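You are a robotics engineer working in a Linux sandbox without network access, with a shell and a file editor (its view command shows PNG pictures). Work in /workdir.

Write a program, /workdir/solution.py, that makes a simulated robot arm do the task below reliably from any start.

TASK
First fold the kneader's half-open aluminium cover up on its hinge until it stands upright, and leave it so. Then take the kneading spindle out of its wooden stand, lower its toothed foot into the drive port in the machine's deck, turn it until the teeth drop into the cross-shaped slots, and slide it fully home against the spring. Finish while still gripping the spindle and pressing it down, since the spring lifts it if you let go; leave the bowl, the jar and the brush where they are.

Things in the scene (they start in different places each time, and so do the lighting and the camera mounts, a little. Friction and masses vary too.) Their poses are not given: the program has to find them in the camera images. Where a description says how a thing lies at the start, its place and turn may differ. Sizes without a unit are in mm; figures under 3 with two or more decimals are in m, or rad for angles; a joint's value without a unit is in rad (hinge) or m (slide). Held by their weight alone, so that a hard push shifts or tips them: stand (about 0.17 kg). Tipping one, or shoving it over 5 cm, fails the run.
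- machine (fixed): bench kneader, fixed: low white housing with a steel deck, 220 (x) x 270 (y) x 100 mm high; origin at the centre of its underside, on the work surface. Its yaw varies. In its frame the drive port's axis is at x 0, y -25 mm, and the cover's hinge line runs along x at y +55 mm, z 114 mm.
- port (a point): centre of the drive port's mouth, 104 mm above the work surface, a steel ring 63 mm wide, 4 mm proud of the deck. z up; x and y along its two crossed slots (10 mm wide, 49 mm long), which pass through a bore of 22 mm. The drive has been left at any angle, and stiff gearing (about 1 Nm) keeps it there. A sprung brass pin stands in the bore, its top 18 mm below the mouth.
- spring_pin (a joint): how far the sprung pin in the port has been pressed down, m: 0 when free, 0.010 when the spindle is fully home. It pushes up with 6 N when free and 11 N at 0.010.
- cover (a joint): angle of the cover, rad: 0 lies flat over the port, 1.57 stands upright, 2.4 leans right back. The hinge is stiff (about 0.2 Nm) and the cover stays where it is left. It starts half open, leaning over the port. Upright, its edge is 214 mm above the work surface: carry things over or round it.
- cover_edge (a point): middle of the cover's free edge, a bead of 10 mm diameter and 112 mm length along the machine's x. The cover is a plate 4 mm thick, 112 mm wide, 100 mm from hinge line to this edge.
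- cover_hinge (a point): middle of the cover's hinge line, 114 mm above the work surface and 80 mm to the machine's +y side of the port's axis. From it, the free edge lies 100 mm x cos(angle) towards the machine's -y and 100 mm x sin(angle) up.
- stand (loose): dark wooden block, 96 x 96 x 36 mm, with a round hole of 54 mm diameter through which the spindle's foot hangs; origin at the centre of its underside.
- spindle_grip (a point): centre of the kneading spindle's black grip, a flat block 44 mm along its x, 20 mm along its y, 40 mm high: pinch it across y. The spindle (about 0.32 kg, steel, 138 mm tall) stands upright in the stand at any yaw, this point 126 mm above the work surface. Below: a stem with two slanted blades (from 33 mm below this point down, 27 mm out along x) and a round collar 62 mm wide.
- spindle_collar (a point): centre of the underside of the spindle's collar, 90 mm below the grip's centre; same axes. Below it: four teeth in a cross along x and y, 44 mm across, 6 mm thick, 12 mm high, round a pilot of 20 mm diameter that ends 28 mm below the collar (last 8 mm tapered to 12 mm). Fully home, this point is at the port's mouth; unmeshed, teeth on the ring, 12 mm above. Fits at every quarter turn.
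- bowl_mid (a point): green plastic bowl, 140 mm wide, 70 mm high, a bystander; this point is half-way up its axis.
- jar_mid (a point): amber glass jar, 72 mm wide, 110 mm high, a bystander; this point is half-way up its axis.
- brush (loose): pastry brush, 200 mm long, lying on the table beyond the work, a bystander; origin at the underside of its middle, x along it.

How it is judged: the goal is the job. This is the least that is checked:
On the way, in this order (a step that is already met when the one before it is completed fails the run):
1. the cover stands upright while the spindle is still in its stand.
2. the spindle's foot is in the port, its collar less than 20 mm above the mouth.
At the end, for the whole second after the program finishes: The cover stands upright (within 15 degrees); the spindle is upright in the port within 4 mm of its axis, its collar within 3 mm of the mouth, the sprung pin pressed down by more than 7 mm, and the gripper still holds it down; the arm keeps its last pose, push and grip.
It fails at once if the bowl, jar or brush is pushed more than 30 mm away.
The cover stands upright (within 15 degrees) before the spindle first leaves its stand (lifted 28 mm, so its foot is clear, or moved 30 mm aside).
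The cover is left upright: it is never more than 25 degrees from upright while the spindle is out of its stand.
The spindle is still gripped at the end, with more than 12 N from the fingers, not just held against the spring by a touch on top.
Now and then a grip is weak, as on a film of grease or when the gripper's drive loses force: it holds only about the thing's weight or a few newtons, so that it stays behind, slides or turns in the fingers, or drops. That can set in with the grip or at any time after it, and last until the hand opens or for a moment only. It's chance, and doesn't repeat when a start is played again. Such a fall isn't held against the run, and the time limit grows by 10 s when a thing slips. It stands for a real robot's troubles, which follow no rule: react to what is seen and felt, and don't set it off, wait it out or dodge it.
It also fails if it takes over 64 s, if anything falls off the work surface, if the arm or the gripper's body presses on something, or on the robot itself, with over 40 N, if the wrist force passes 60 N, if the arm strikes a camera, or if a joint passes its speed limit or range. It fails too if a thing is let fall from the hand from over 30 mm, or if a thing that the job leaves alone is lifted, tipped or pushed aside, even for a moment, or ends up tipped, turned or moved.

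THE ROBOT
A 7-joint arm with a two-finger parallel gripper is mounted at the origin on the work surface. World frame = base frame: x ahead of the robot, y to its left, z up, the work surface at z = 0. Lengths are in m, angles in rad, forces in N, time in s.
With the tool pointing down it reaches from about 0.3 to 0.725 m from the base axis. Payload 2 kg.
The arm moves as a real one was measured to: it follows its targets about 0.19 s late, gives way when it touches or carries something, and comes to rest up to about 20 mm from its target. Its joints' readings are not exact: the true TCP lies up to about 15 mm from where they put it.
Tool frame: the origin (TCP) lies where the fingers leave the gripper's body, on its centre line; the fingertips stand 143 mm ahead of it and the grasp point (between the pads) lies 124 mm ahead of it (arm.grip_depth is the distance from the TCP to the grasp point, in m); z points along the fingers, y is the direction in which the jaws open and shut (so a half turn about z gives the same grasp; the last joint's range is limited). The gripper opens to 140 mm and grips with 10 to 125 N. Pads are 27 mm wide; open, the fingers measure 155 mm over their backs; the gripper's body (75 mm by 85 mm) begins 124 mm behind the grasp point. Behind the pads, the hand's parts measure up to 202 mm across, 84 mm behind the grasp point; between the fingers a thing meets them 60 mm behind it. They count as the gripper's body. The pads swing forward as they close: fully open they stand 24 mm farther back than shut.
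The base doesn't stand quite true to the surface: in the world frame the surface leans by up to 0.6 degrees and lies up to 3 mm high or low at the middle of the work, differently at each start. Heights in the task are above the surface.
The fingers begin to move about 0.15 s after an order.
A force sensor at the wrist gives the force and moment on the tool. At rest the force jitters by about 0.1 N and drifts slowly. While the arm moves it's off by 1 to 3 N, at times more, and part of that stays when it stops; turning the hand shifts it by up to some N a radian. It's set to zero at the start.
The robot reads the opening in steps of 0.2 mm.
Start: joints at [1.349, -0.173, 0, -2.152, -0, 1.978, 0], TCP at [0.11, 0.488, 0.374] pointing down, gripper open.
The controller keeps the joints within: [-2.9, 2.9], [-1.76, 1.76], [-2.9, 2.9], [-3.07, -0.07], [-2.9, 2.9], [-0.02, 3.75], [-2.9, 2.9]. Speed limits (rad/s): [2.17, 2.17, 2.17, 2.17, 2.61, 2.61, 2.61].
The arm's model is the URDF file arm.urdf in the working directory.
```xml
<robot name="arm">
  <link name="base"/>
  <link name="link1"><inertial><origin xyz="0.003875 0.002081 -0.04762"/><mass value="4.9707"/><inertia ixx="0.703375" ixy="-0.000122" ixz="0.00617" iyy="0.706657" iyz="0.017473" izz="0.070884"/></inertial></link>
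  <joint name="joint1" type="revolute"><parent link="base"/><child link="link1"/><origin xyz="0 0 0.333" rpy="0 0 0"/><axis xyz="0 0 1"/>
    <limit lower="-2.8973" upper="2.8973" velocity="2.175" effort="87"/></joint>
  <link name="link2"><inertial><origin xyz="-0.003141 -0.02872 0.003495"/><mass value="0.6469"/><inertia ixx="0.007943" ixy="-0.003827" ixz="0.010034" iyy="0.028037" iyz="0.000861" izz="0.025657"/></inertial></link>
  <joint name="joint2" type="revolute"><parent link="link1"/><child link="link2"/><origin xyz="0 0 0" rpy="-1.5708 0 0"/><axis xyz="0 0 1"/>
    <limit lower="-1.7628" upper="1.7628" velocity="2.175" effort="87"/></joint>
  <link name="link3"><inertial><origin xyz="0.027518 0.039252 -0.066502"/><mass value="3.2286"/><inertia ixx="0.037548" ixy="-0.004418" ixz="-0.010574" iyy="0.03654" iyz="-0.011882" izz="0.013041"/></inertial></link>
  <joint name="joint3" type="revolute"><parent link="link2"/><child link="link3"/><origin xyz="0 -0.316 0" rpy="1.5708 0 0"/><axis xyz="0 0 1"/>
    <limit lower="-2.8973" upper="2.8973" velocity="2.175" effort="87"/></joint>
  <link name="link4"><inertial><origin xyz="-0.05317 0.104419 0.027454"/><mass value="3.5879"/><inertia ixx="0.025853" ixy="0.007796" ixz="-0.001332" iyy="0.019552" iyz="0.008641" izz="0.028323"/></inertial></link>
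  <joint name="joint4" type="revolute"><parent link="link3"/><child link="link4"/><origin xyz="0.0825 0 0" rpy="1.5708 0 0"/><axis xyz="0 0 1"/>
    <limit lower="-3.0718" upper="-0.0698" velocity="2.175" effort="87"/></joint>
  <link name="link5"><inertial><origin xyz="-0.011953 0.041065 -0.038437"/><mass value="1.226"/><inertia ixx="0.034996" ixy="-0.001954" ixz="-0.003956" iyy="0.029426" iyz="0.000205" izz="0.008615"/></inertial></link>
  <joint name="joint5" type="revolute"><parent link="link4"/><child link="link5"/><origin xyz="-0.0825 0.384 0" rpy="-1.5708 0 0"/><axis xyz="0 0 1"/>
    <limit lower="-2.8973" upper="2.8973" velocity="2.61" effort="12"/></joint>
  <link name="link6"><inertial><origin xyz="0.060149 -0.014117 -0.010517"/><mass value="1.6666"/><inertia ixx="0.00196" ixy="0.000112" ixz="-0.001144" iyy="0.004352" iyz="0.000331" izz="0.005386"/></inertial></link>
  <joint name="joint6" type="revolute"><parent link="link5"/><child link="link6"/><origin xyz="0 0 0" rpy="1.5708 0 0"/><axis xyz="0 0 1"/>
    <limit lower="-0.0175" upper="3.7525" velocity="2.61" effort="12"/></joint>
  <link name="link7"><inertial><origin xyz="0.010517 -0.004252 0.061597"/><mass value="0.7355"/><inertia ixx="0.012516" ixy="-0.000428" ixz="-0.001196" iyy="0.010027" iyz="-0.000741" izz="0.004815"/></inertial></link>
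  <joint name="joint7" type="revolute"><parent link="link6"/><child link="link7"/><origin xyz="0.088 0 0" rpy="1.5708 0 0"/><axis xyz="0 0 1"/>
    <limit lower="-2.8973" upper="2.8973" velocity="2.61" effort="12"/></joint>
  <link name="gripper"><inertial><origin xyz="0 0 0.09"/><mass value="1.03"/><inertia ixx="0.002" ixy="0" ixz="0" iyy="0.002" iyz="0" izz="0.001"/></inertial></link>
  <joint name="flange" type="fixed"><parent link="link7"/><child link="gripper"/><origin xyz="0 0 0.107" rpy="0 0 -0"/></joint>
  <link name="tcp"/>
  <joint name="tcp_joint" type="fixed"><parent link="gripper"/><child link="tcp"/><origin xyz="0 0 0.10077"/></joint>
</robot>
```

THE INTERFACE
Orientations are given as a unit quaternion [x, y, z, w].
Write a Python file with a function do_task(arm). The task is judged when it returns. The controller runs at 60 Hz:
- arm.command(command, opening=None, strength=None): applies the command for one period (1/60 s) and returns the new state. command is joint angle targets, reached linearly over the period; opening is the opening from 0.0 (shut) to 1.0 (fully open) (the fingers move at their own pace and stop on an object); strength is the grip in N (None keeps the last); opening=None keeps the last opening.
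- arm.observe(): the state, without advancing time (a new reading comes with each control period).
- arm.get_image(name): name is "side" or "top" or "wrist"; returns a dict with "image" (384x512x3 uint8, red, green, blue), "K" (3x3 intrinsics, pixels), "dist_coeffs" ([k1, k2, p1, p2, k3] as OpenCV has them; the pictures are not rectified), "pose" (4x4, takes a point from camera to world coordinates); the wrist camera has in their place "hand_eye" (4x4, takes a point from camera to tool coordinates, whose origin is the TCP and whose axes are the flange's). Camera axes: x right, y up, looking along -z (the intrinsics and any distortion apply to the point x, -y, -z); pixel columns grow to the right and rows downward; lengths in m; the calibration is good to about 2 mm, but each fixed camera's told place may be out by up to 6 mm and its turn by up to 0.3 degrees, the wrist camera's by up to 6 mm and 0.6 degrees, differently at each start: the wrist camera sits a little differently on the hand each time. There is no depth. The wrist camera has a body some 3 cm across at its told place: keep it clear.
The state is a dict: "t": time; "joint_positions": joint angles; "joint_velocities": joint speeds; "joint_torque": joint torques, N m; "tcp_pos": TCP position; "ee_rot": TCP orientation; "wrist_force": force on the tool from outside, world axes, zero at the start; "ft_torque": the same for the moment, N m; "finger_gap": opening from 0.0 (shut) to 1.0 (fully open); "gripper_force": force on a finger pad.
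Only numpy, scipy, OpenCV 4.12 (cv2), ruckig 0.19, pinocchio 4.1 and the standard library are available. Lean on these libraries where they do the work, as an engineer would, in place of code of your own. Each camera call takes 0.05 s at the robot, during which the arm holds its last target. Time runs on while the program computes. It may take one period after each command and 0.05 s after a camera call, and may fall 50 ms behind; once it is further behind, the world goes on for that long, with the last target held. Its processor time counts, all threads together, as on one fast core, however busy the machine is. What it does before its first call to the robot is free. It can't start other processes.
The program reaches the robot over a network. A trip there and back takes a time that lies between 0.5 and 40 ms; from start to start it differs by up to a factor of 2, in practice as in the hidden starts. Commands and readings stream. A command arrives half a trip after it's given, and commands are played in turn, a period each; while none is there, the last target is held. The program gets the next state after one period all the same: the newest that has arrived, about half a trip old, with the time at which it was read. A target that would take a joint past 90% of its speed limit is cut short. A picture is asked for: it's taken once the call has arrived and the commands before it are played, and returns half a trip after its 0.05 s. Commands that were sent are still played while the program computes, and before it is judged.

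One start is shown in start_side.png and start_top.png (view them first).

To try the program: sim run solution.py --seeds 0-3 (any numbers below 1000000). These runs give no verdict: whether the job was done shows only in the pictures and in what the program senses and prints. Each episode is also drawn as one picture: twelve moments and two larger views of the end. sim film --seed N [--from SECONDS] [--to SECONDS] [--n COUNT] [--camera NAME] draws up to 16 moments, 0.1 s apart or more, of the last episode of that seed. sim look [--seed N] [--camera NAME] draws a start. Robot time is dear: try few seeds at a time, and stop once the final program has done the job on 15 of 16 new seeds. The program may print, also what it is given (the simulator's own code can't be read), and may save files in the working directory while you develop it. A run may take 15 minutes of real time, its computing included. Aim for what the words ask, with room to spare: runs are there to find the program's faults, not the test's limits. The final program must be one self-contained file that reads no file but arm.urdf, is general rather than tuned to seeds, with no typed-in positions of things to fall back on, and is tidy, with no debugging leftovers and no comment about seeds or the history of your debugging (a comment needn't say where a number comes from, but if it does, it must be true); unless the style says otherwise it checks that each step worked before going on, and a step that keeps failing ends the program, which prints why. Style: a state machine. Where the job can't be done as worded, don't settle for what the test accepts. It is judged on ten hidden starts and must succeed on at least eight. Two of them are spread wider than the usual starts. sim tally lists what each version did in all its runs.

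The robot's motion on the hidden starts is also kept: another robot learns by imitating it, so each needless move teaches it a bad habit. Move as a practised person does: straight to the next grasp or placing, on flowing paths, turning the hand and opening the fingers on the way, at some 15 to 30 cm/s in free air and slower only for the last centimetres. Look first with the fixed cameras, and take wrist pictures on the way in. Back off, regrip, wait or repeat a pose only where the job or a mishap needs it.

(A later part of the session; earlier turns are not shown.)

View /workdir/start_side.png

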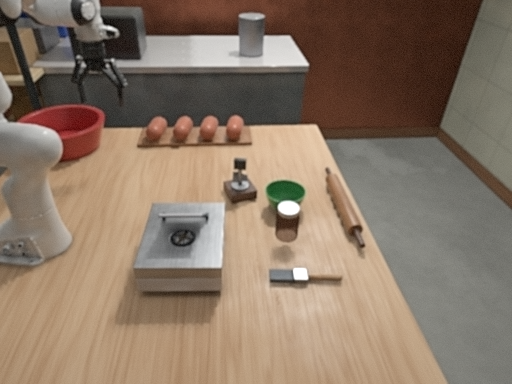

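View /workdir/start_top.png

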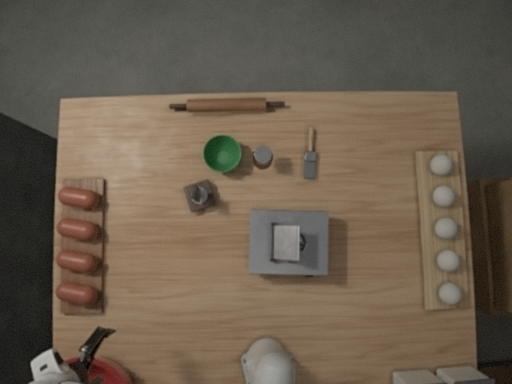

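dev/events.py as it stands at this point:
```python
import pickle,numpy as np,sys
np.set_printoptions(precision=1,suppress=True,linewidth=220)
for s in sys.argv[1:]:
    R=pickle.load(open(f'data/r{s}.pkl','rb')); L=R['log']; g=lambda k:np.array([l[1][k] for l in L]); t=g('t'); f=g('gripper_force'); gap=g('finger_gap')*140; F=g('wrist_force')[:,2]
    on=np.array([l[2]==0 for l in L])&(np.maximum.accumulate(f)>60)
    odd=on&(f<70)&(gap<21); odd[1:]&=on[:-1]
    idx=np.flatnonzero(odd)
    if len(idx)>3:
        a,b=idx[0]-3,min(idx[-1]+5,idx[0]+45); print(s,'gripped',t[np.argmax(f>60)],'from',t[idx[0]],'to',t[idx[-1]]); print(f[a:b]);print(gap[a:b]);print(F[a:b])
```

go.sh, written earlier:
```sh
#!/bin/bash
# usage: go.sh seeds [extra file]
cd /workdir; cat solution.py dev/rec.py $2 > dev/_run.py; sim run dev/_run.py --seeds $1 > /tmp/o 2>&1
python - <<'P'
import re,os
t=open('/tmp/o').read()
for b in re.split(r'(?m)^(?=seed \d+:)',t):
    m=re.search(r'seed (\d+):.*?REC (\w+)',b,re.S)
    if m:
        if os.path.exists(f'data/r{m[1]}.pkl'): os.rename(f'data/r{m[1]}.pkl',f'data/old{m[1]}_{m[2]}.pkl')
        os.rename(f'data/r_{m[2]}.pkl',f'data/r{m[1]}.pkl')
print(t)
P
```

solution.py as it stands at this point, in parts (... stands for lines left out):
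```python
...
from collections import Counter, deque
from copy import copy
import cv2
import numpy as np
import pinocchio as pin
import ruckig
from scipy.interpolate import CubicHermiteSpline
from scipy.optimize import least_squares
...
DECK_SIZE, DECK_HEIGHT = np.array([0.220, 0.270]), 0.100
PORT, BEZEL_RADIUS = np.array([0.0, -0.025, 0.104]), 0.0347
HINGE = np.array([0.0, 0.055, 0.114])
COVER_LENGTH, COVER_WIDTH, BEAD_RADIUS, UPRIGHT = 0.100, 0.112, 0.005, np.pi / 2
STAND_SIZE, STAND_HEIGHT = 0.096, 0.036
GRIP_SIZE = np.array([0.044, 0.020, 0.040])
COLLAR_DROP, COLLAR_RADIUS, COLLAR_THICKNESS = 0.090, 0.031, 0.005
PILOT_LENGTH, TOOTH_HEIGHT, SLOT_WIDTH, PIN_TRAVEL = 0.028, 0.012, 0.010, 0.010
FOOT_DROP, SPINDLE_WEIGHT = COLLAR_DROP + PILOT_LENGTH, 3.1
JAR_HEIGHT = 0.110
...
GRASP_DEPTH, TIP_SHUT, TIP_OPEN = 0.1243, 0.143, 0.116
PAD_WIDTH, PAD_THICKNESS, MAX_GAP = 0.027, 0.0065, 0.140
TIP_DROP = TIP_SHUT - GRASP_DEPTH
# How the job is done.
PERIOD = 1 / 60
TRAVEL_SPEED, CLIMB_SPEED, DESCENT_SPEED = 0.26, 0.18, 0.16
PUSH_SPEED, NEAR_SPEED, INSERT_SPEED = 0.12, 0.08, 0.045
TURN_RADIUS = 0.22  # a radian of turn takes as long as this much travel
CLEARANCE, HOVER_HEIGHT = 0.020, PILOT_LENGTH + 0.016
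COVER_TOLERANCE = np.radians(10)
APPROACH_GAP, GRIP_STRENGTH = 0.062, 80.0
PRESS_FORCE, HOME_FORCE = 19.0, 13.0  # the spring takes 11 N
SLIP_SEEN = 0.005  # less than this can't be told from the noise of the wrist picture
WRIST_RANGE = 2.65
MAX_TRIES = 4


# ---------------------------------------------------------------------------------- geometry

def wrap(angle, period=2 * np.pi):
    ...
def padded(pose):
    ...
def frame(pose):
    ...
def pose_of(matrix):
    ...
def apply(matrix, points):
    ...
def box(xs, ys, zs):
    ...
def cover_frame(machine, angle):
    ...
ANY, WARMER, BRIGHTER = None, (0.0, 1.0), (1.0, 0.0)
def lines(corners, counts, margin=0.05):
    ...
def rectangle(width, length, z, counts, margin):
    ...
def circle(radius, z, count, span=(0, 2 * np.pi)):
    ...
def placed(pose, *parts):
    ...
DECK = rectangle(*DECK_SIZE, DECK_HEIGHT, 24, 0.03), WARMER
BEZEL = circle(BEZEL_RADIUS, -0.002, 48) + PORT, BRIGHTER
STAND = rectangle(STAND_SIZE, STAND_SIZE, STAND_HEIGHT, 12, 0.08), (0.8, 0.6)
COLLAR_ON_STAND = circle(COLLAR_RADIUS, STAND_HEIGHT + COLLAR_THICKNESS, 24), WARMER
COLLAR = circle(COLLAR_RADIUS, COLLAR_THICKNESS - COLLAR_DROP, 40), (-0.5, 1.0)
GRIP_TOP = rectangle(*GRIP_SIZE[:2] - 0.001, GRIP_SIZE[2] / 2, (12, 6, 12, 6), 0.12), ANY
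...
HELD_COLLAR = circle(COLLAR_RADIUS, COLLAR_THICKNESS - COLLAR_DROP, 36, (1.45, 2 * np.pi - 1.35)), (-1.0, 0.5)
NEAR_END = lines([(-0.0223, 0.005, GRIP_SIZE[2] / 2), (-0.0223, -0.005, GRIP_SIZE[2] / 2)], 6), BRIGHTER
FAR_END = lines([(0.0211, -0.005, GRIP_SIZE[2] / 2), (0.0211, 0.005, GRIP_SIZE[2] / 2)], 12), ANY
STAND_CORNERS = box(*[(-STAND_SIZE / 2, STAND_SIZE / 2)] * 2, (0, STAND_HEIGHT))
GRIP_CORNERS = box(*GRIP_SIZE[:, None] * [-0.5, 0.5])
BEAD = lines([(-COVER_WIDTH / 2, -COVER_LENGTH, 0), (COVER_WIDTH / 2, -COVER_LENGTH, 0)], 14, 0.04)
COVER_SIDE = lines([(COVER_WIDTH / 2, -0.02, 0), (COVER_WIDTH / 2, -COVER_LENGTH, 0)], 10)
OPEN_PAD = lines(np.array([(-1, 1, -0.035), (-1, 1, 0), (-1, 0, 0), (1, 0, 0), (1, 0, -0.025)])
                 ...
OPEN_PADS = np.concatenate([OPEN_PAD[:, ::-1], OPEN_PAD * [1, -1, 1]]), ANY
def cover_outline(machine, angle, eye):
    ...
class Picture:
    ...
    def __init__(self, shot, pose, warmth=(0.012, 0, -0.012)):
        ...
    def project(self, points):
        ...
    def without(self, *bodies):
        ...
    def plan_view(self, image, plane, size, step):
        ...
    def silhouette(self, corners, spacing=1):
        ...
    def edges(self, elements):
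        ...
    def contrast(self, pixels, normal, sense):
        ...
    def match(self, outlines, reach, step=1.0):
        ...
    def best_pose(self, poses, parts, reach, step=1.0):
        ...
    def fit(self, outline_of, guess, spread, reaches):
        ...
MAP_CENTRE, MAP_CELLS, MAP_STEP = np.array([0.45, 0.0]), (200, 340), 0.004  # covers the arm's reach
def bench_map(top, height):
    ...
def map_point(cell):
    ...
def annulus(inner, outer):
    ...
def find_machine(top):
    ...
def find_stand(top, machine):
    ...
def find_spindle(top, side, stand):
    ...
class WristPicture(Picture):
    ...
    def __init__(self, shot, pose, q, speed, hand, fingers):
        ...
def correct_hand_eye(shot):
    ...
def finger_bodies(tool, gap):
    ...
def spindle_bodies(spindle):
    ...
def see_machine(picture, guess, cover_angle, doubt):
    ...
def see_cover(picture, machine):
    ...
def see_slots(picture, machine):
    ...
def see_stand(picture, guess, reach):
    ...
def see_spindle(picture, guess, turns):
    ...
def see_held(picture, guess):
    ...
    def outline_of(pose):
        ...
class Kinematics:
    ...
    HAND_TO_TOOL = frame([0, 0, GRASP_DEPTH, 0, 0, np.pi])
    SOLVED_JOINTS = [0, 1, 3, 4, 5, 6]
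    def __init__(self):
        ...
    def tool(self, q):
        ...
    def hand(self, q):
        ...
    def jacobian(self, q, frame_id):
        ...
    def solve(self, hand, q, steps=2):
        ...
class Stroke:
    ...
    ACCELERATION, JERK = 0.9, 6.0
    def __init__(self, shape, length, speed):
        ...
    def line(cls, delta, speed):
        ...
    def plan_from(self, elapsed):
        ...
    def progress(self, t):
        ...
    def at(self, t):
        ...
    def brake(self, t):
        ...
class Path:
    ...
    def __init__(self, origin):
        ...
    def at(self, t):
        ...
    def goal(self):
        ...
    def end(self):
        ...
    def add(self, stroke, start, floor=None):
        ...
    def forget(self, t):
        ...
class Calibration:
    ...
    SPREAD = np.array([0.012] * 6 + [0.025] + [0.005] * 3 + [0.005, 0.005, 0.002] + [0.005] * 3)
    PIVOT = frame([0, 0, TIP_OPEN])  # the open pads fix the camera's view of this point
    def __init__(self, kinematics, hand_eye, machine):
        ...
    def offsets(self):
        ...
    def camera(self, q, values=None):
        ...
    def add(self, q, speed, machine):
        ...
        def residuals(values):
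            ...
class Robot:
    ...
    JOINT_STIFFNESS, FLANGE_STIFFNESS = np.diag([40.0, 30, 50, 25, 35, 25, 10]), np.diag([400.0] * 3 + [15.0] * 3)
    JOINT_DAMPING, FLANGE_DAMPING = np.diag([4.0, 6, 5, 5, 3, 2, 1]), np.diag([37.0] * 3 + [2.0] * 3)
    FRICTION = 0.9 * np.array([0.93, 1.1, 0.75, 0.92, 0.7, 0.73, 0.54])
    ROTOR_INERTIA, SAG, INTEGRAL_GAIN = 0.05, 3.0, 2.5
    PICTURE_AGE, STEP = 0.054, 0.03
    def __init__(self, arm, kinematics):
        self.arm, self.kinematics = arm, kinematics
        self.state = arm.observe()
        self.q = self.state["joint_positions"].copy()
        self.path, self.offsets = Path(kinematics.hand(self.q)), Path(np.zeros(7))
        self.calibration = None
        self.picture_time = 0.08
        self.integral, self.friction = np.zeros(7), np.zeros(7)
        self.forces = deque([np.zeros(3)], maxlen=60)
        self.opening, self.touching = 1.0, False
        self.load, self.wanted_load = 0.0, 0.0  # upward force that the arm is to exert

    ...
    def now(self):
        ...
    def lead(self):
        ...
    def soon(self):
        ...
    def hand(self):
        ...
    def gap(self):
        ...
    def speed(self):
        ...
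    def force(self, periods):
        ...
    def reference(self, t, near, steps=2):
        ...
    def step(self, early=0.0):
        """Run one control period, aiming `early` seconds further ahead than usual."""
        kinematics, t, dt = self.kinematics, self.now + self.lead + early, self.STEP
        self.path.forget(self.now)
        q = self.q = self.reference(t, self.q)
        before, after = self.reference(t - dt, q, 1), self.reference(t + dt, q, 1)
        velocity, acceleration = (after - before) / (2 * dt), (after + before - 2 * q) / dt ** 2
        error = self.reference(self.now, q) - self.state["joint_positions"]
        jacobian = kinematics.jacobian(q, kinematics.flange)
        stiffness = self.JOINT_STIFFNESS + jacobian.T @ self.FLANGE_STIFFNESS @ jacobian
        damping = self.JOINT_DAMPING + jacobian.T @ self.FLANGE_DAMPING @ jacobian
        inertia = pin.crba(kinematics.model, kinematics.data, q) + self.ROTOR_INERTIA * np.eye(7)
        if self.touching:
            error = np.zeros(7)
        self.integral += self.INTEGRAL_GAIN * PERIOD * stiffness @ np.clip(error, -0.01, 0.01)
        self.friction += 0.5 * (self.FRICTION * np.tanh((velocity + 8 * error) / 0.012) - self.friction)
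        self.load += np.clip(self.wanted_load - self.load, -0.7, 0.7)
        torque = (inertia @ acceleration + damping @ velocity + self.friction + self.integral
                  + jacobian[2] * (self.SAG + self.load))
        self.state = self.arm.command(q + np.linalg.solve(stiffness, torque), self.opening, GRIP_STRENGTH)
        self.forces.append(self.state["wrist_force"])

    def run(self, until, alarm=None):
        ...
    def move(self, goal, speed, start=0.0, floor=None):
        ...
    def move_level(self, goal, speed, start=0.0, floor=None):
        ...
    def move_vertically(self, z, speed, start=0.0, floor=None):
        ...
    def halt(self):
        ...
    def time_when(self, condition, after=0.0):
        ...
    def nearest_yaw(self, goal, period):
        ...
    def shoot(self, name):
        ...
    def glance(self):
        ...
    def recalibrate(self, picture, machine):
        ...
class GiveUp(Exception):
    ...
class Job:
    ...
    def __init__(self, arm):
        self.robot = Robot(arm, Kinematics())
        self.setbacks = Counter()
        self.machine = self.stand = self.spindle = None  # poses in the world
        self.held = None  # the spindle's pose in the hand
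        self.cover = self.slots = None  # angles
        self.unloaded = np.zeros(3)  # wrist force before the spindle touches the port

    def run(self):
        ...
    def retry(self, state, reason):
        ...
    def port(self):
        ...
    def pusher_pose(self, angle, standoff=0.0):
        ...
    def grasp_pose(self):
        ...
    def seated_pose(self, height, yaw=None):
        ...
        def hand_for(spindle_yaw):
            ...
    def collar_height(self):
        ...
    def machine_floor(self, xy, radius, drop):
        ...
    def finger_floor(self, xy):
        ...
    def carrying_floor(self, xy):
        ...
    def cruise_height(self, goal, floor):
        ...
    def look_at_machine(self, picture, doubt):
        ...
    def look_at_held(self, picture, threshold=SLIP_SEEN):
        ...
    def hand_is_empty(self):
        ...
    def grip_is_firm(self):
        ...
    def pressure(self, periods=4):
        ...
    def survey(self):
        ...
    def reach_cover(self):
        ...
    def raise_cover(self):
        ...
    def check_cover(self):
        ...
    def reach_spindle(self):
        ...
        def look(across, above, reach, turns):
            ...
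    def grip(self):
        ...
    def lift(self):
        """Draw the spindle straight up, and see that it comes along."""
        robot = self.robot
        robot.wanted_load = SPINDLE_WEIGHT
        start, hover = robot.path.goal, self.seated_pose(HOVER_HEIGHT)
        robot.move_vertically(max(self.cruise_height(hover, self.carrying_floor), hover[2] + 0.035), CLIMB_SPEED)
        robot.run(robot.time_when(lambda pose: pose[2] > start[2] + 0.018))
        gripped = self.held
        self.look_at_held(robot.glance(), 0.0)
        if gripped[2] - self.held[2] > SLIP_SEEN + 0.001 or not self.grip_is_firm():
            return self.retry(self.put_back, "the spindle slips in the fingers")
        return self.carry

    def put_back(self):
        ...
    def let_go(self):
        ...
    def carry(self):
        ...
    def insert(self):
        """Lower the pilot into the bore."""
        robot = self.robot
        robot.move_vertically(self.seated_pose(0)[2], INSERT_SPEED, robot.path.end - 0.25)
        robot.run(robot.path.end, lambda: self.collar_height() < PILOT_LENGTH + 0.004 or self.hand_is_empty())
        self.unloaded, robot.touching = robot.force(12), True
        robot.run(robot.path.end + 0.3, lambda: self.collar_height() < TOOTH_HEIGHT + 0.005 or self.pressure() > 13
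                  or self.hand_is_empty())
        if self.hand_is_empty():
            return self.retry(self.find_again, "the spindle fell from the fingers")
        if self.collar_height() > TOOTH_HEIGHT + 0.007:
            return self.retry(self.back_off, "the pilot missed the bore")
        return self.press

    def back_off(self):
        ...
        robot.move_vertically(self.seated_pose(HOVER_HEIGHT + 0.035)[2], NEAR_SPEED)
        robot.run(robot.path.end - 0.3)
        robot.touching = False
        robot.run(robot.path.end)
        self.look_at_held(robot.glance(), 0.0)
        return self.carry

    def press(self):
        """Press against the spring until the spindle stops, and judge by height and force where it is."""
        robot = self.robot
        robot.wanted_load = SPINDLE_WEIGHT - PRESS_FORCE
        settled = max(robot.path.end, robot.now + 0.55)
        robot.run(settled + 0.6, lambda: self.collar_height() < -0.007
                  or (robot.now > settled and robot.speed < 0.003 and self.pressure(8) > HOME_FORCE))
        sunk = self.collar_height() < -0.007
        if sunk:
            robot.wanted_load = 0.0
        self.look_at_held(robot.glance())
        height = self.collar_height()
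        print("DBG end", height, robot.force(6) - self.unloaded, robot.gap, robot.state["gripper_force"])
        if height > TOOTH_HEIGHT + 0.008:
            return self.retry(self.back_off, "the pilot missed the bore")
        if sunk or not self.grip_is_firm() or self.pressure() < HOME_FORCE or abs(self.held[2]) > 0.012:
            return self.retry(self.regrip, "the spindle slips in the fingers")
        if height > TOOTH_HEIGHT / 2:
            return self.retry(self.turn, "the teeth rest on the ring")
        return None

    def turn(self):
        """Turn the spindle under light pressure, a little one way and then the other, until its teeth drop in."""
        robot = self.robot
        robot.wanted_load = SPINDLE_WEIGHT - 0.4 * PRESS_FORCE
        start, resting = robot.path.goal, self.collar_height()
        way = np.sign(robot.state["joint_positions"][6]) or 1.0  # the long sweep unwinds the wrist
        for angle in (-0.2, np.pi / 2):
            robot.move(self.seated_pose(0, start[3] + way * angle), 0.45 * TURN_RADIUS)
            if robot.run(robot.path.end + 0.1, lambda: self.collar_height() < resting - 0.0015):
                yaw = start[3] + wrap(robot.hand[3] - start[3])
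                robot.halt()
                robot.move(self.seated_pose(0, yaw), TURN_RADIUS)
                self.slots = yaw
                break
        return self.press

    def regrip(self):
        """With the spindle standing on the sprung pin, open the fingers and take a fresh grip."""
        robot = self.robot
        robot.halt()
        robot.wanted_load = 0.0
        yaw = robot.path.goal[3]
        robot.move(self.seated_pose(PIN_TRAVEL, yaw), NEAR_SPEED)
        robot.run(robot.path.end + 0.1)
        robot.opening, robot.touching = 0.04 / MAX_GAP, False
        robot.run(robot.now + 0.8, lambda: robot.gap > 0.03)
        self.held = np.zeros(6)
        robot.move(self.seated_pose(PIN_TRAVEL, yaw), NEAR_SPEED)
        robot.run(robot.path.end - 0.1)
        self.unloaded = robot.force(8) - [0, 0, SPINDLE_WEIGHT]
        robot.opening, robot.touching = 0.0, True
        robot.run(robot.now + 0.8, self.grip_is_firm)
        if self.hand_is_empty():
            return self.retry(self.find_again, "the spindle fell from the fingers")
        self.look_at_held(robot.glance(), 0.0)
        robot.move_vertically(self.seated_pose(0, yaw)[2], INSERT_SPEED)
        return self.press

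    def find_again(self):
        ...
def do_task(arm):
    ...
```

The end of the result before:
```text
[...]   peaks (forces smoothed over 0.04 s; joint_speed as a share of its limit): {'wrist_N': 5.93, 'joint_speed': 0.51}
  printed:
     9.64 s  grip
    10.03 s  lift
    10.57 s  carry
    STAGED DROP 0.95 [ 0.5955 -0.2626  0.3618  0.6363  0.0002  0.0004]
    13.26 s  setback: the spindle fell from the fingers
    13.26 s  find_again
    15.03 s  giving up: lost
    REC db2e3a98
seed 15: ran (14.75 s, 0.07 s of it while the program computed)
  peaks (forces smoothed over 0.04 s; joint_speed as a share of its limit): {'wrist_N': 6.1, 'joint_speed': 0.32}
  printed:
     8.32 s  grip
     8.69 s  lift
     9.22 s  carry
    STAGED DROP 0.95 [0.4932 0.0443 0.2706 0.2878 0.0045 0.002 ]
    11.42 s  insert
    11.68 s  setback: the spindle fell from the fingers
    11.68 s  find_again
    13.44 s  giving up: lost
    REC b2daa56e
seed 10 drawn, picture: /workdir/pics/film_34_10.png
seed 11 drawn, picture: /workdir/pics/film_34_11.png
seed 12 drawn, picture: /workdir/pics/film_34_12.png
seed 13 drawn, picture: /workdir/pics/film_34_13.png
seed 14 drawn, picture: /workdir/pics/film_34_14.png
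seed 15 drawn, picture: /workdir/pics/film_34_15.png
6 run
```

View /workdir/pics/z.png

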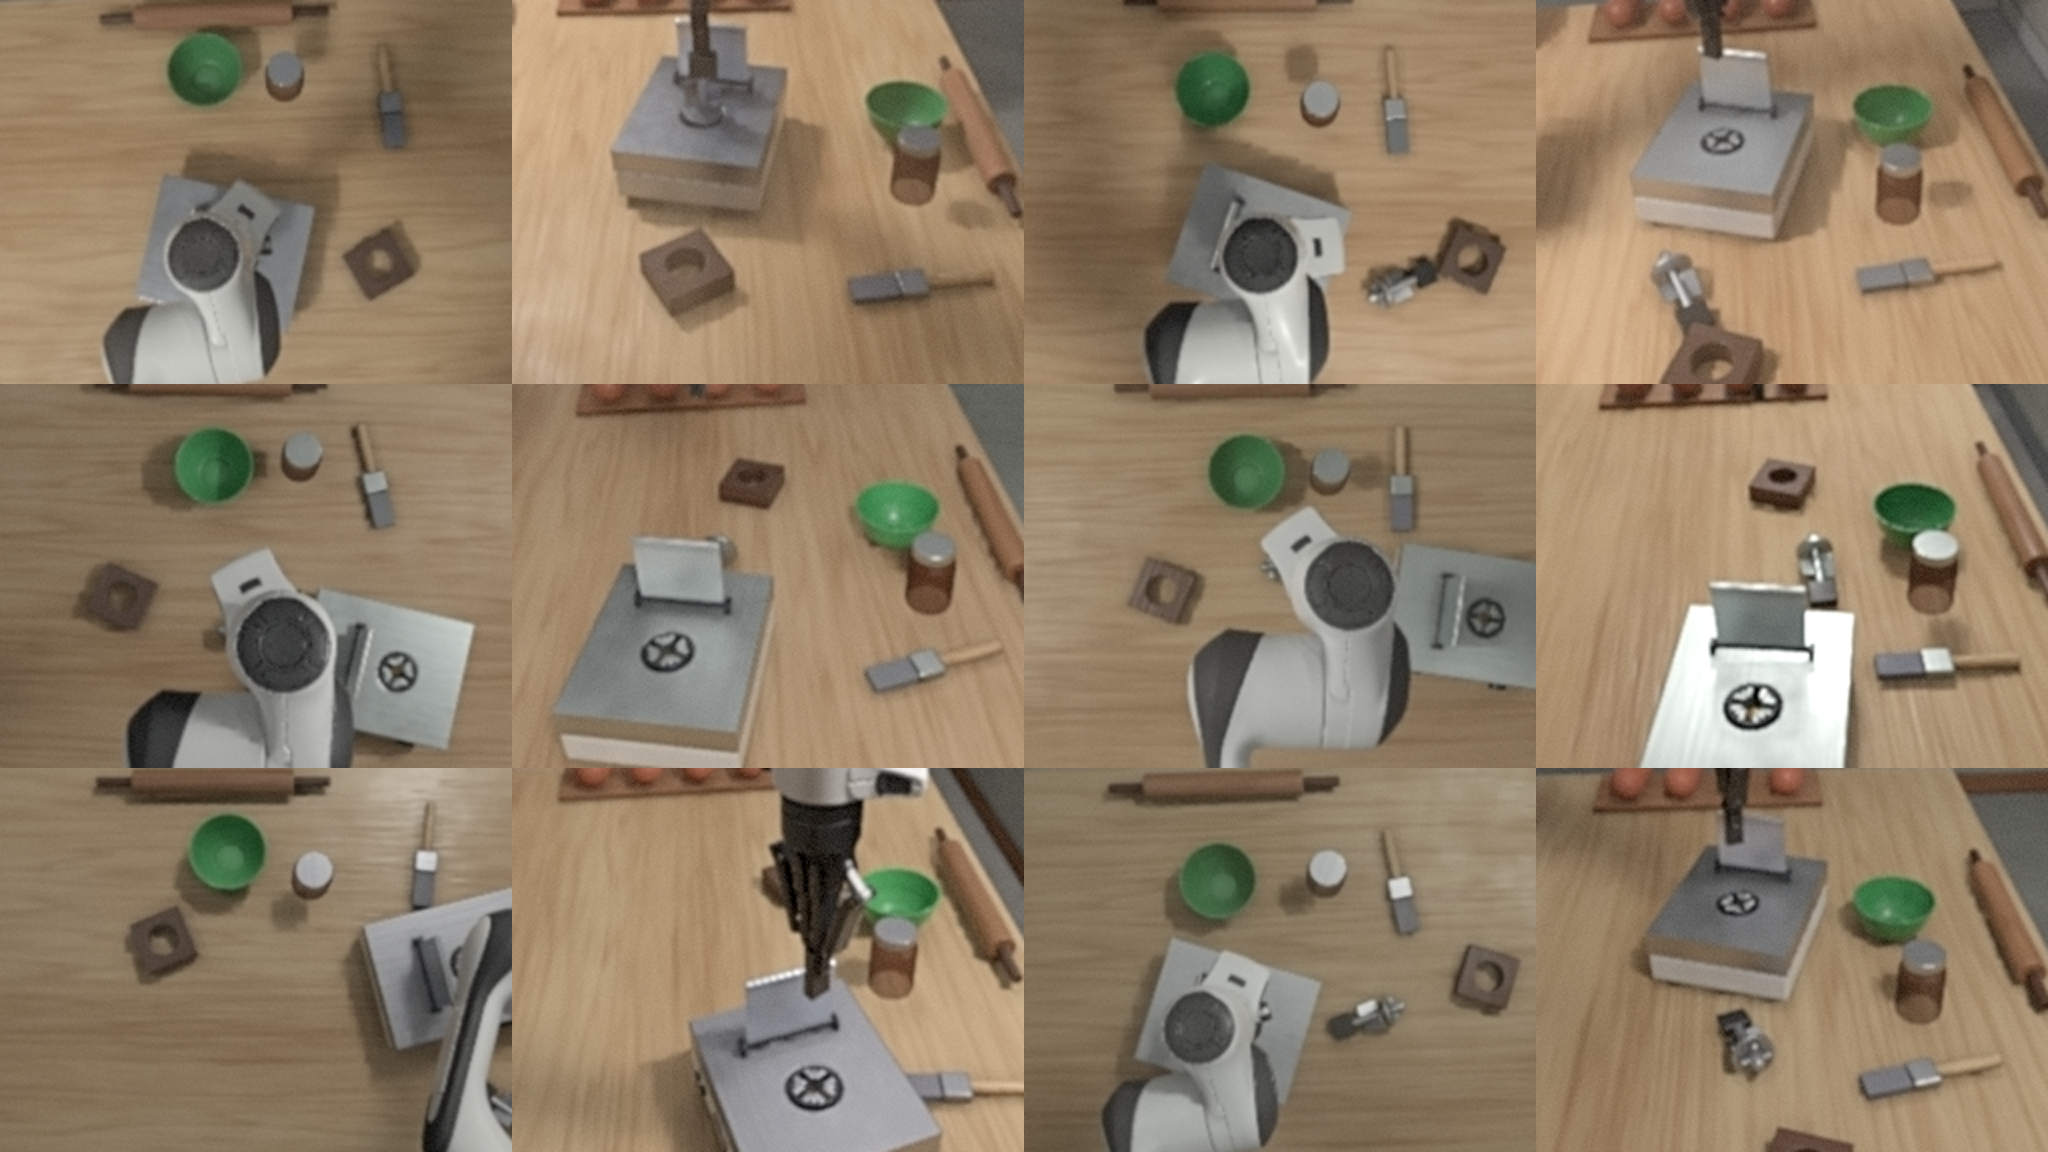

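```bash
cd /workdir; python - <<'E'
s=open('solution.py').read()
def rep(a,b,n=1):
    global s
    assert s.count(a)>=1,a
    s=s.replace(a,b)
def between(a,b,new):
    global s
    i=s.index(a); j=s.index(b,i); s=s[:i]+new+s[j:]
rep('''        if self.touching:
            error = np.zeros(7)
        self.integral +=''','''        if not self.touching:
            self.integral +=''')
rep("self.opening, GRIP_STRENGTH)\n        self.forces.append(self.state[\"wrist_force\"])\n","""self.opening, self.strength)
        self.forces.append(self.state["wrist_force"])
        self.mind_grip()

    def mind_grip(self):
        \"\"\"Squeeze harder when the pads' force sags.\"\"\"
        force = self.state["gripper_force"]
        self.firmest = max(self.firmest, force) if self.opening == 0 else 0.0
        if self.firmest < GRIP_STRENGTH / 2:
            self.strength = GRIP_STRENGTH
        elif force < 0.8 * GRIP_STRENGTH < self.firmest:
            self.strength = FULL_STRENGTH
""")
rep("        self.opening, self.touching = 1.0, False\n","        self.opening, self.strength, self.firmest = 1.0, GRIP_STRENGTH, 0.0\n        self.touching = False  # in contact, the servo's integral is held\n")
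rep("APPROACH_GAP, GRIP_STRENGTH = 0.062, 80.0","APPROACH_GAP, GRIP_STRENGTH, FULL_STRENGTH = 0.062, 60.0, 125.0")
rep("PRESS_FORCE, HOME_FORCE = 19.0, 13.0  # the spring takes 11 N","TOUCH_FORCE, SPRING_FORCE, HOME_FORCE, PRESS_FORCE = 3.5, 11.0, 14.0, 24.0")
rep("SLIP_SEEN = 0.005","SLIP_SEEN = 0.0055")
rep("SLIP_SEEN + 0.001 or","1.5 * SLIP_SEEN or")
rep('''        self.unloaded = np.zeros(3)  # wrist force before the spindle touches the port
''','''        self.unloaded = np.zeros(3)  # wrist force before the spindle touches the port
        self.first_touch = None  # collar height at which the pin or the ring first pushed back
''')
rep("self.unloaded, robot.touching = robot.force(12), True","self.unloaded, self.first_touch, robot.touching = robot.force(12), None, True")
rep("or self.pressure() > 13\n","or self.pressure() > HOME_FORCE\n")
between("    def press(self)","    def turn(self)",'''    def press(self):
        """Press against the spring until the spindle stops, and judge by height and force where it is."""
        robot = self.robot

        def sinks():
            if self.first_touch is None and self.pressure(2) > TOUCH_FORCE:
                self.first_touch = self.collar_height()
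            return self.collar_height() < -0.011 or self.hand_is_empty()

        robot.wanted_load = SPINDLE_WEIGHT - SPRING_FORCE
        robot.run(robot.path.end - robot.lead, sinks)
        robot.wanted_load = SPINDLE_WEIGHT - PRESS_FORCE
        robot.run(robot.now + 0.45, sinks)
        robot.run(robot.now + 0.6, lambda: sinks() or (robot.speed < 0.003 and self.pressure(8) > HOME_FORCE))
        if self.pressure() < HOME_FORCE:
            robot.wanted_load = 0.0
        self.look_at_held(robot.glance())
        if self.hand_is_empty():
            return self.retry(self.find_again, "the spindle fell from the fingers")
        height = self.collar_height()
        print("DBG end", height, self.first_touch, robot.force(6) - self.unloaded, robot.gap, robot.state["gripper_force"])
        if height > TOOTH_HEIGHT + 0.008:
            return self.retry(self.back_off, "the pilot missed the bore")
        if not self.grip_is_firm() or self.pressure() < HOME_FORCE or abs(self.held[2]) > 0.014:
            return self.retry(self.regrip, "the spindle slips in the fingers")
        height_by_touch = height if self.first_touch is None else PIN_TRAVEL - (self.first_touch - height)
        if (height + height_by_touch) / 2 > TOOTH_HEIGHT / 2:
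            return self.retry(self.turn, "the teeth rest on the ring")
        return None

''')
rep("robot.wanted_load = SPINDLE_WEIGHT - 0.4 * PRESS_FORCE","robot.wanted_load = SPINDLE_WEIGHT - SPRING_FORCE / 2")
rep('''        self.held = np.zeros(6)
        robot.move(''','''        self.held, self.first_touch = padded([0, 0, 0.002]), None
        robot.move(''')
open('solution.py','w').write(s)
E
cat > dev/brief.sh <<'E'
grep -E "^seed [0-9]+:|peaks|setback|giving|done|DBG (held|port|end|cover 1)|Trace|Error|STAGED|fail" | sed 's/peaks (.*limit)//'
E
dev/go.sh 16-27 | bash dev/brief.sh; python dev/events.py $(seq 16 27)
```

```text
seed 16: ran (20.04 s, 0.09 s of it while the program computed)
  : {'wrist_N': 21.02, 'joint_speed': 0.54}
    DBG cover 1.5199999999999996 0.26165231068929035 slots 0.19198621771937624 0.9117543118535066
    DBG held [  0.9   1.    3.   -0.  -11.1   0.6] 1.0 1.2
    DBG held [ 1.2  1.1  2.4 -0.  -5.9  0.8] 0.76 0.7
    DBG port [-0.9629 -0.3705  1.2576]
    15.12 s  setback: the pilot missed the bore
    DBG held [ 1.2  1.1  2.5 -0.  -5.7  0.7] 0.8 0.7
    DBG held [ 1.3  1.   2.1  0.  -3.3  0.6] 0.74 0.4
    DBG port [ 0.1814  0.067  -0.5125]
    DBG held [ 1.7  1.1  1.2  0.  -9.9  0.5] 1.0 1.6
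    DBG end -0.0005647244262866752 0.009412693773070399 [ 0.4216  0.6289 23.7945] 0.018312000000000002 62.55293011665344
    18.73 s  done: the cover is upright and the spindle is held home
seed 17: ran (13.45 s, 0.05 s of it while the program computed)
  : {'wrist_N': 20.15, 'joint_speed': 0.28}
    DBG cover 1.5199999999999996 0.27910347779591876 slots 0.6632251157578453 0.8847382522297019
    DBG held [  0.3   0.2   0.6   0.  -20.3   0.2] 0.98 1.3
    DBG held [  0.4   0.3   0.1   0.  -12.6   0.3] 0.76 1.0
    DBG port [ 0.0784 -0.6464 -1.0651]
    DBG held [  0.4   0.3   0.4   0.1 -18.8   0.2] 1.0 0.2
    DBG end -0.0006923469888896333 0.008261549264430262 [-0.4874 -0.6434 23.1755] 0.018312000000000002 61.995742321014404
    12.14 s  done: the cover is upright and the spindle is held home
seed 18: ran (14.68 s, 0.09 s of it while the program computed)
  : {'wrist_N': 17.69, 'joint_speed': 0.5}
    DBG cover 1.5199999999999996 0.24450590213139853 slots 0.4886921905584123 0.8613409422835768
    DBG held [ 0.3  0.5  2.2 -0.  -7.   0.3] 1.0 1.0
    DBG held [ 0.1  0.7  2.4 -0.1 -5.3  0.5] 0.83 0.4
    DBG port [ 0.2258  0.2148 -0.1941]
    DBG held [  0.3   0.1   2.1  -0.  -11.2   0. ] 1.0 0.6
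    DBG end -0.0022617449087742048 0.006581852526816395 [-0.5481  0.4304 20.3157] 0.018530000000000005 61.07203960418701
    13.38 s  done: the cover is upright and the spindle is held home
seed 19: ran (14.42 s, 0.07 s of it while the program computed)
  : {'wrist_N': 19.64, 'joint_speed': 0.65}
    DBG cover 1.5199999999999996 0.2667965491612752 slots 1.4486232791552935 0.9029620069838755
    DBG held [ 0.   0.4  3.7 -0.1 -7.6  0.4] 0.93 3.3
    DBG held [-0.1  1.6  3.8 -0.1  1.7  1.3] 0.5 1.8
    DBG port [-0.9269  1.313  -2.2091]
    DBG held [  0.1   0.5   3.7  -0.1 -10.    0.3] 0.94 0.4
    DBG end -0.0003226731136846822 0.00868438142223972 [-2.2034  0.4615 23.7144] 0.018530000000000005 62.35642075538635
    13.11 s  done: the cover is upright and the spindle is held home
seed 20: ran (16.91 s, 0.05 s of it while the program computed)
  : {'wrist_N': 19.85, 'joint_speed': 0.64}
    DBG cover 1.8799999999999994 1.7199999999999993 0.18491852283477783
     5.18 s  setback: the cover isn't upright yet
    DBG cover 1.5199999999999996 0.290522038936615 slots 0.9424777960769379 0.9490807336600434
    DBG held [ -0.7  -0.9   0.3  -0.  -16.   -0.6] 1.0 2.1
    DBG held [ -0.6  -1.    0.1  -0.1 -14.   -0.6] 0.57 0.3
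    DBG port [ 0.0512 -3.1015  0.5684]
    DBG held [ -0.6  -0.8   0.2  -0.  -17.2  -0.5] 1.0 0.3
    DBG end -0.0012866708214038652 0.007698516700806665 [-0.9176  1.2667 22.7728] 0.018530000000000005 62.194790840148926
    15.60 s  done: the cover is upright and the spindle is held home
seed 21: ran (12.97 s, 0.16 s of it while the program computed)
  : {'wrist_N': 17.66, 'joint_speed': 0.31}
    DBG cover 1.5599999999999996 0.3972436587015788 slots 0.8377580409572782 0.9374832985428826
    DBG held [0.8 0.7 2.4 0.  2.  0.4] 0.93 0.8
    DBG held [1.2 0.6 1.4 0.  1.8 0.4] 0.78 1.1
    DBG port [ 0.4639 -1.2519  2.0255]
    DBG held [1.  0.4 1.8 0.  4.3 0.1] 1.0 0.7
    DBG end -0.002335352008364072 0.007317377356355431 [-0.1147  0.4406 21.0302] 0.018530000000000005 61.23280048370361
    11.56 s  done: the cover is upright and the spindle is held home
seed 22: ran (14.97 s, 0.06 s of it while the program computed)
  : {'wrist_N': 16.77, 'joint_speed': 0.65}
    DBG cover 1.5599999999999996 0.36112892627716064 slots 1.4311699866353502 0.9313955424387118
    DBG held [ 0.4  0.1  2.8 -0.  -4.7  0.2] 0.96 0.8
    DBG held [ 0.7 -0.4  1.4 -0.   3.  -0.2] 0.63 1.6
    DBG port [-0.6008  1.0009  2.8325]
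    DBG held [ 0.7  0.1  1.7 -0.   0.2  0.3] 1.0 1.2
    DBG end -0.0019428342677382526 0.007061647319348108 [-0.3587 -0.7393 20.5419] 0.018312000000000002 61.28720998764038
    13.65 s  done: the cover is upright and the spindle is held home
seed 23: ran (13.37 s, 0.19 s of it while the program computed)
  : {'wrist_N': 20.97, 'joint_speed': 0.37}
    DBG cover 1.5599999999999996 0.2561621268590291 slots 1.2217304763960306 0.9388292492134331
    DBG held [ 0.7  0.7  2.6 -0.  -1.2  0.7] 0.98 1.5
    DBG held [ 0.9  1.1  2.  -0.  10.   1. ] 0.69 1.4
    DBG port [-0.0353 -0.4659  1.2066]
    DBG held [1.2 0.2 2.  0.  0.9 0.3] 1.0 0.8
    DBG end -0.0005665354274741463 0.008956779527656028 [-1.2158 -0.9485 23.5031] 0.018312000000000002 61.198986768722534
    11.91 s  done: the cover is upright and the spindle is held home
seed 24: ran (13.94 s, 0.13 s of it while the program computed)
  : {'wrist_N': 22.03, 'joint_speed': 0.42}
    DBG cover 1.5199999999999996 0.3059909741083781 slots 0.8726646259971648 0.8907498924312246
    DBG held [  0.7   0.1   2.   -0.1 -11.    0.4] 1.0 1.0
    DBG held [ 1.3 -0.1  0.2 -0.1  1.5  0.3] 0.7 2.0
    DBG port [-0.6272  0.0688  2.2052]
    DBG held [ 1.4  0.3  0.6 -0.2 -8.3  0.8] 0.98 1.5
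    DBG end -0.00024383752254972246 0.008797274032855476 [-0.743  -1.5726 24.727 ] 0.018312000000000002 61.51219725608826
    12.55 s  done: the cover is upright and the spindle is held home
seed 25: ran (13.35 s, 0.06 s of it while the program computed)
  : {'wrist_N': 18.82, 'joint_speed': 0.3}
    DBG cover 1.5599999999999996 0.2935238281885783 slots 0.33161255787892263 0.9151740879608804
    DBG held [ 0.6 -0.3  3.1 -0.1 -2.5 -0. ] 1.0 1.3
    DBG held [ 0.1  0.3  4.2 -0.1 12.5  0.4] 0.56 2.6
    DBG port [-1.1069 -0.4996  1.3643]
    DBG held [ 0.7 -0.2  2.2 -0.1  5.6 -0. ] 1.0 1.2
    DBG end -0.0011087867114402128 0.008255362900634902 [ 0.7699 -0.7304 21.0301] 0.018530000000000005 61.31509780883789
    12.03 s  done: the cover is upright and the spindle is held home
seed 26: ran (15.09 s, 0.08 s of it while the program computed)
  : {'wrist_N': 18.88, 'joint_speed': 0.32}
    DBG cover 1.5599999999999996 0.27017152309417725 slots 0.17453292519943295 0.9239649713142835
    DBG held [-0.  -0.   3.2  0.  -5.3 -0.2] 1.0 1.8
    DBG held [-0.5 -0.1  4.   0.  -5.7 -0.3] 0.72 0.9
    DBG port [ 0.598  -0.1384 -1.6932]
    DBG held [-0.4 -0.3  3.8  0.  -7.7 -0.3] 1.0 0.7
    DBG end -0.0011824687890700375 0.008716370955425184 [-0.3621  0.3362 21.6535] 0.018530000000000005 60.840386152267456
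    13.78 s  done: the cover is upright and the spindle is held home
seed 27: ran (13.59 s, 0.06 s of it while the program computed)
  : {'wrist_N': 23.95, 'joint_speed': 0.36}
    DBG cover 1.5599999999999996 0.30180219809214276 slots 1.0297442586766545 0.9352890111392461
    DBG held [  0.3   0.6   3.    0.  -14.    0.3] 0.87 1.1
    DBG held [ 0.8  1.   1.4  0.  -2.2  0.6] 0.63 1.9
    DBG port [-1.1592  0.2226  1.4761]
    DBG held [  0.9   0.6   1.5   0.  -11.4   0.3] 0.98 1.5
    DBG end 0.0014278265568014037 0.010800300782377606 [-3.2235 -2.0537 26.1335] 0.018312000000000002 63.09520483016968
    12.28 s  done: the cover is upright and the spindle is held home
16 gripped 10.1917 from 10.2083 to 18.6333
[ 0.   0.  60.7 59.9 60.2 60.2 60.1 60.2 60.2 60.2 60.2 60.2 60.2 60.1 59.9 59.9 59.9 59.9 59.9 59.9 59.9 59.9 59.9 59.9 59.9 59.9 59.9 59.9 59.9 59.9 59.9 59.9 59.9 59.9 59.9 59.9 59.9 59.9 59.9 59.9 59.9 59.9 59.9
 59.9 59.9 59.9 59.9 59.9]
[25.1 20.9 18.3 18.3 18.3 18.3 18.3 18.3 18.3 18.3 18.3 18.3 18.3 18.3 18.3 18.3 18.3 18.3 18.3 18.3 18.3 18.3 18.3 18.3 18.3 18.3 18.3 18.3 18.3 18.3 18.3 18.3 18.3 18.3 18.3 18.3 18.3 18.3 18.3 18.3 18.3 18.3 18.3
 18.3 18.3 18.3 18.3 18.3]
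[ 0.2  0.2  0.1 -1.9 -0.7 -0.8 -1.6 -0.6 -1.3 -1.  -0.9 -1.2 -0.9 -2.  -3.4 -4.  -4.2 -4.6 -4.5 -5.  -5.  -5.3 -5.6 -5.5 -5.3 -4.1 -4.2 -4.5 -4.1 -4.6 -4.3 -4.7 -4.5 -3.5 -2.3 -1.9 -1.4 -0.9 -2.7 -2.4 -2.5 -2.9 -2.1
 -1.9 -2.7 -4.  -4.4 -4.2]
17 gripped 7.95 from 7.9667 to 12.0583
[ 0.   0.  60.2 59.4 59.4 59.4 59.4 60.  59.5 59.8 59.6 59.7 59.6 59.6 59.4 59.4 59.4 59.3 59.3 59.3 59.3 59.3 59.3 59.3 59.3 59.3 59.3 59.3 59.3 59.3 59.3 59.3 59.3 59.3 59.3 59.3 59.3 59.4 59.4 59.4 59.4 59.4 59.4
 59.4 59.4 59.4 59.4 59.4]
[25.1 20.9 18.3 18.3 18.3 18.3 18.3 18.3 18.3 18.3 18.3 18.3 18.3 18.3 18.3 18.3 18.3 18.3 18.3 18.3 18.3 18.3 18.3 18.3 18.3 18.3 18.3 18.3 18.3 18.3 18.3 18.3 18.3 18.3 18.3 18.3 18.3 18.3 18.3 18.3 18.3 18.3 18.3
 18.3 18.3 18.3 18.3 18.3]
[ 0.4  0.7  1.  -0.6 -1.1 -2.1 -2.3  2.5  0.1  1.2 -0.2  1.  -0.8 -1.1 -2.2 -2.9 -3.1 -3.6 -4.  -4.5 -4.9 -4.6 -4.6 -4.4 -4.7 -4.9 -4.8 -4.4 -4.8 -5.5 -5.8 -4.3 -4.5 -3.6 -2.6 -2.4 -1.6 -3.  -3.1 -2.2 -2.9 -3.7 -4.
 -3.4 -2.8 -2.3 -3.5 -2.8]
18 gripped 13.025 from 13.0417 to 13.2917
[59.9 59.9 61.7 60.2 59.9 61.2 60.2 60.8 60.8 60.7 60.8 60.8 60.9 61.  61.1 61.1 61.1 61.1 61.1]
[18.5 18.5 18.5 18.5 18.5 18.5 18.5 18.5 18.5 18.5 18.5 18.5 18.5 18.5 18.5 18.5 18.5 18.5 18.5]
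[ 8.4  8.5 18.2 11.6 10.5 16.5 11.5 14.8 14.3 14.5 16.1 16.  17.  17.7 18.  17.9 18.  17.9 18. ]
19 gripped 8.5667 from 8.5833 to 13.025
[59.8 59.8 60.2 59.9 59.9 60.  60.  60.  60.  60.  60.  60.  59.8 59.7 59.7 59.7 59.7 59.7 59.7 59.7 59.7 59.7 59.7 59.7 59.7 59.7 59.7 59.7 59.7 59.7 59.7 59.7 59.7 59.7 59.7 59.8 59.8 59.8 59.8 59.8 59.8 59.8 59.8
 59.8 59.8 59.8 59.8 59.8]
[18.5 18.5 18.5 18.5 18.5 18.5 18.5 18.5 18.5 18.5 18.5 18.5 18.5 18.5 18.5 18.5 18.5 18.5 18.5 18.5 18.5 18.5 18.5 18.5 18.5 18.5 18.5 18.5 18.5 18.5 18.5 18.5 18.5 18.5 18.5 18.5 18.5 18.5 18.5 18.5 18.5 18.5 18.5
 18.5 18.5 18.5 18.5 18.5]
[-2.1 -2.6 -1.  -2.7 -2.2 -2.  -2.6 -1.7 -2.5 -1.9 -2.2 -3.2 -4.5 -5.  -5.  -5.6 -5.7 -6.1 -6.4 -6.8 -6.7 -6.1 -6.3 -6.8 -6.5 -6.6 -6.1 -5.6 -5.5 -6.1 -6.  -4.9 -4.7 -3.7 -3.3 -3.6 -4.  -4.1 -4.7 -4.6 -4.6 -5.2 -6.
 -4.6 -4.6 -5.  -4.7 -4.8]
20 gripped 11.075 from 11.0917 to 15.5167
[ 0.   2.  60.4 59.7 59.6 60.5 59.8 60.  60.  59.9 60.1 60.  59.9 59.7 59.6 59.6 59.6 59.6 59.6 59.6 59.6 59.6 59.6 59.6 59.6 59.6 59.6 59.6 59.6 59.6 59.6 59.6 59.6 59.6 59.6 59.6 59.6 59.6 59.6 59.6 59.6 59.6 59.6
 59.6 59.6 59.6 59.6 59.6]
[25.1 20.9 18.5 18.3 18.3 18.5 18.5 18.5 18.5 18.5 18.5 18.5 18.5 18.3 18.3 18.3 18.3 18.3 18.3 18.3 18.3 18.3 18.3 18.3 18.3 18.3 18.3 18.3 18.3 18.3 18.3 18.3 18.3 18.3 18.3 18.3 18.3 18.3 18.3 18.3 18.3 18.3 18.3
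 18.3 18.3 18.3 18.3 18.3]
[ 0.2  2.   0.6 -1.2 -1.4  3.  -0.5  1.1  1.   0.2  1.6  0.2 -0.3 -1.7 -2.8 -3.1 -3.2 -3.5 -3.9 -4.2 -4.5 -4.5 -4.5 -5.  -5.1 -4.6 -3.9 -4.3 -3.7 -3.  -3.5 -4.  -3.3 -2.5 -2.9 -2.6 -1.8 -3.3 -2.7 -3.4 -2.8 -2.6 -2.2
 -3.6 -3.2 -3.8 -3.  -3.2]
21 gripped 7.7167 from 7.7333 to 11.4667
[ 0.   0.3 60.1 58.8 59.2 59.3 59.  59.3 59.2 59.1 59.2 59.1 59.2 59.1 58.8 58.8 58.8 58.8 58.8 58.8 58.8 58.8 58.8 58.8 58.8 58.8 58.8 58.8 58.8 58.8 58.8 58.8 58.8 58.8 58.8 58.8 58.8 58.8 58.8 58.8 58.8 58.8 58.8
 58.8 58.8 58.8 58.8 58.8]
[25.1 20.9 18.5 18.5 18.5 18.5 18.5 18.5 18.5 18.5 18.5 18.5 18.5 18.5 18.5 18.5 18.5 18.5 18.5 18.5 18.5 18.5 18.5 18.5 18.5 18.5 18.5 18.5 18.5 18.5 18.5 18.5 18.5 18.5 18.5 18.5 18.5 18.5 18.5 18.5 18.5 18.5 18.5
 18.5 18.5 18.5 18.5 18.5]
[ 0.6  1.1  2.1 -1.3  0.2  1.2 -0.9  1.  -0.7 -0.  -0.  -0.5 -0.1 -1.3 -3.  -3.5 -4.  -4.2 -4.6 -4.6 -5.2 -5.5 -5.6 -6.  -6.2 -6.3 -6.3 -5.1 -5.4 -4.6 -4.1 -5.4 -5.4 -4.  -4.  -3.3 -3.5 -2.3 -4.2 -4.  -4.6 -3.5 -3.6
 -3.6 -3.1 -3.2 -3.1 -3.5]
22 gripped 9.1917 from 9.2083 to 13.5583
[ 0.   1.3 60.9 59.6 59.2 59.5 59.3 59.4 59.3 59.3 59.4 59.4 59.3 59.2 59.  58.9 58.9 58.9 58.9 58.9 58.9 58.9 58.9 58.9 58.9 58.9 58.9 58.9 58.9 58.9 58.9 58.9 58.9 58.9 58.9 58.9 58.9 58.9 58.9 58.9 58.9 58.9 58.9
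 58.9 58.9 58.9 58.9 58.9]
[25.1 20.9 18.3 18.3 18.3 18.3 18.3 18.3 18.3 18.3 18.3 18.3 18.3 18.3 18.3 18.3 18.3 18.3 18.3 18.3 18.3 18.3 18.3 18.3 18.3 18.3 18.3 18.3 18.3 18.3 18.3 18.3 18.3 18.3 18.3 18.3 18.3 18.3 18.3 18.3 18.3 18.3 18.3
 18.3 18.3 18.3 18.3 18.3]
[ 0.6  2.3  5.2  2.4 -0.   1.4 -0.   1.   0.2  0.7  0.6  0.4 -0.5 -1.3 -2.1 -3.2 -3.7 -4.1 -4.4 -4.4 -4.9 -5.3 -5.4 -5.8 -5.4 -4.6 -4.6 -5.3 -4.8 -5.  -4.7 -4.6 -4.6 -4.  -2.6 -2.  -1.2 -1.4 -2.7 -3.  -3.5 -3.7 -3.7
 -3.7 -3.1 -3.6 -3.1 -2.9]
23 gripped 11.4833 from 11.5 to 11.8167
[59.6 59.8 61.2 59.7 60.7 60.4 60.2 60.5 60.5 60.5 60.6 60.6 60.7 60.8 60.8 60.9 61.  61.1 61.2 61.2 61.2 61.2 61.2]
[18.3 18.3 18.3 18.3 18.3 18.3 18.3 18.3 18.3 18.3 18.3 18.3 18.3 18.3 18.3 18.3 18.3 18.3 18.3 18.3 18.3 18.3 18.3]
[ 7.   8.3 19.  10.2 14.9 14.1 13.6 15.1 14.3 15.4 15.9 16.  16.8 17.5 17.8 18.8 19.4 20.  20.8 21.2 21.1 21.1 21.3]
24 gripped 12.05 from 12.0667 to 12.4667
[59.8 59.8 61.5 60.4 60.3 60.5 60.4 60.4 60.4 60.4 60.6 60.6 60.6 60.7 60.7 60.8 60.8 60.9 61.1 61.2 61.3 61.3 61.4 61.5 61.5 61.5 61.5 61.5]
[18.3 18.3 18.3 18.3 18.3 18.3 18.3 18.3 18.3 18.3 18.3 18.3 18.3 18.3 18.3 18.3 18.3 18.3 18.3 18.3 18.3 18.3 18.3 18.3 18.3 18.3 18.3 18.3]
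[ 6.2  6.4 15.8 12.8 11.2 12.6 11.9 12.5 12.6 12.6 13.3 13.8 14.2 14.7 15.7 16.6 16.8 17.6 18.6 19.1 19.8 20.3 21.1 21.9 22.1 21.8 21.9 21.9]
25 gripped 11.6083 from 11.625 to 11.9417
[60.  60.  60.  62.7 60.1 61.1 60.6 60.7 60.9 60.8 60.8 60.8 60.8 60.8 60.9 61.  61.1 61.2 61.3 61.3 61.3 61.3 61.3]
[18.5 18.5 18.5 18.5 18.5 18.5 18.5 18.5 18.5 18.5 18.5 18.5 18.5 18.5 18.5 18.5 18.5 18.5 18.5 18.5 18.5 18.5 18.5]
[ 7.8  8.3  8.5 25.7 11.4 16.  13.7 14.6 14.9 14.9 15.3 15.1 15.3 15.8 16.4 17.1 17.7 18.2 19.2 19.3 19.3 19.3 19.2]
26 gripped 13.325 from 13.3417 to 13.6917
[59.5 59.5 62.1 59.8 59.9 60.4 59.9 60.3 60.2 60.2 60.2 60.2 60.3 60.4 60.4 60.5 60.6 60.6 60.7 60.8 60.8 60.8 60.8 60.8 60.8]
[18.5 18.5 18.5 18.5 18.5 18.5 18.5 18.5 18.5 18.5 18.5 18.5 18.5 18.5 18.5 18.5 18.5 18.5 18.5 18.5 18.5 18.5 18.5 18.5 18.5]
[ 6.4  6.5 22.2  9.2 10.2 12.8 11.3 13.3 12.1 12.9 12.3 13.1 13.7 14.1 15.  15.5 16.3 17.  17.5 18.3 18.7 18.9 18.9 19.  19.1]
27 gripped 8.0417 from 8.0583 to 12.1917
[ 0.  24.5 60.  60.  60.  60.  60.  60.  60.  60.3 60.3 60.1 60.2 60.1 60.1 60.1 60.1 60.1 60.1 60.  60.  60.  60.  60.  60.  60.  60.  60.  60.  60.  60.  60.1 60.  60.  60.  60.  60.  60.1 60.1 60.1 60.1 60.1 60.1
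 60.1 60.1 60.1 60.1 60.1]
[22.9 19.2 18.3 18.3 18.3 18.3 18.3 18.3 18.3 18.3 18.3 18.3 18.3 18.3 18.3 18.3 18.3 18.3 18.3 18.3 18.3 18.3 18.3 18.3 18.3 18.3 18.3 18.3 18.3 18.3 18.3 18.3 18.3 18.3 18.3 18.3 18.3 18.3 18.3 18.3 18.3 18.3 18.3
 18.3 18.3 18.3 18.3 18.3]
[ 0.5 19.3 -0.6 -1.6 -2.  -2.4 -3.  -2.9 -3.1 -1.8 -1.6 -2.7 -2.3 -2.7 -3.5 -3.7 -4.2 -4.6 -5.  -5.1 -5.6 -5.7 -5.6 -5.1 -5.2 -4.5 -4.4 -4.6 -4.9 -3.9 -4.3 -4.5 -4.2 -4.  -3.5 -2.5 -1.2 -2.7 -3.6 -3.5 -3.  -3.7 -4.2
 -3.8 -4.6 -4.1 -4.6 -4.6]
```

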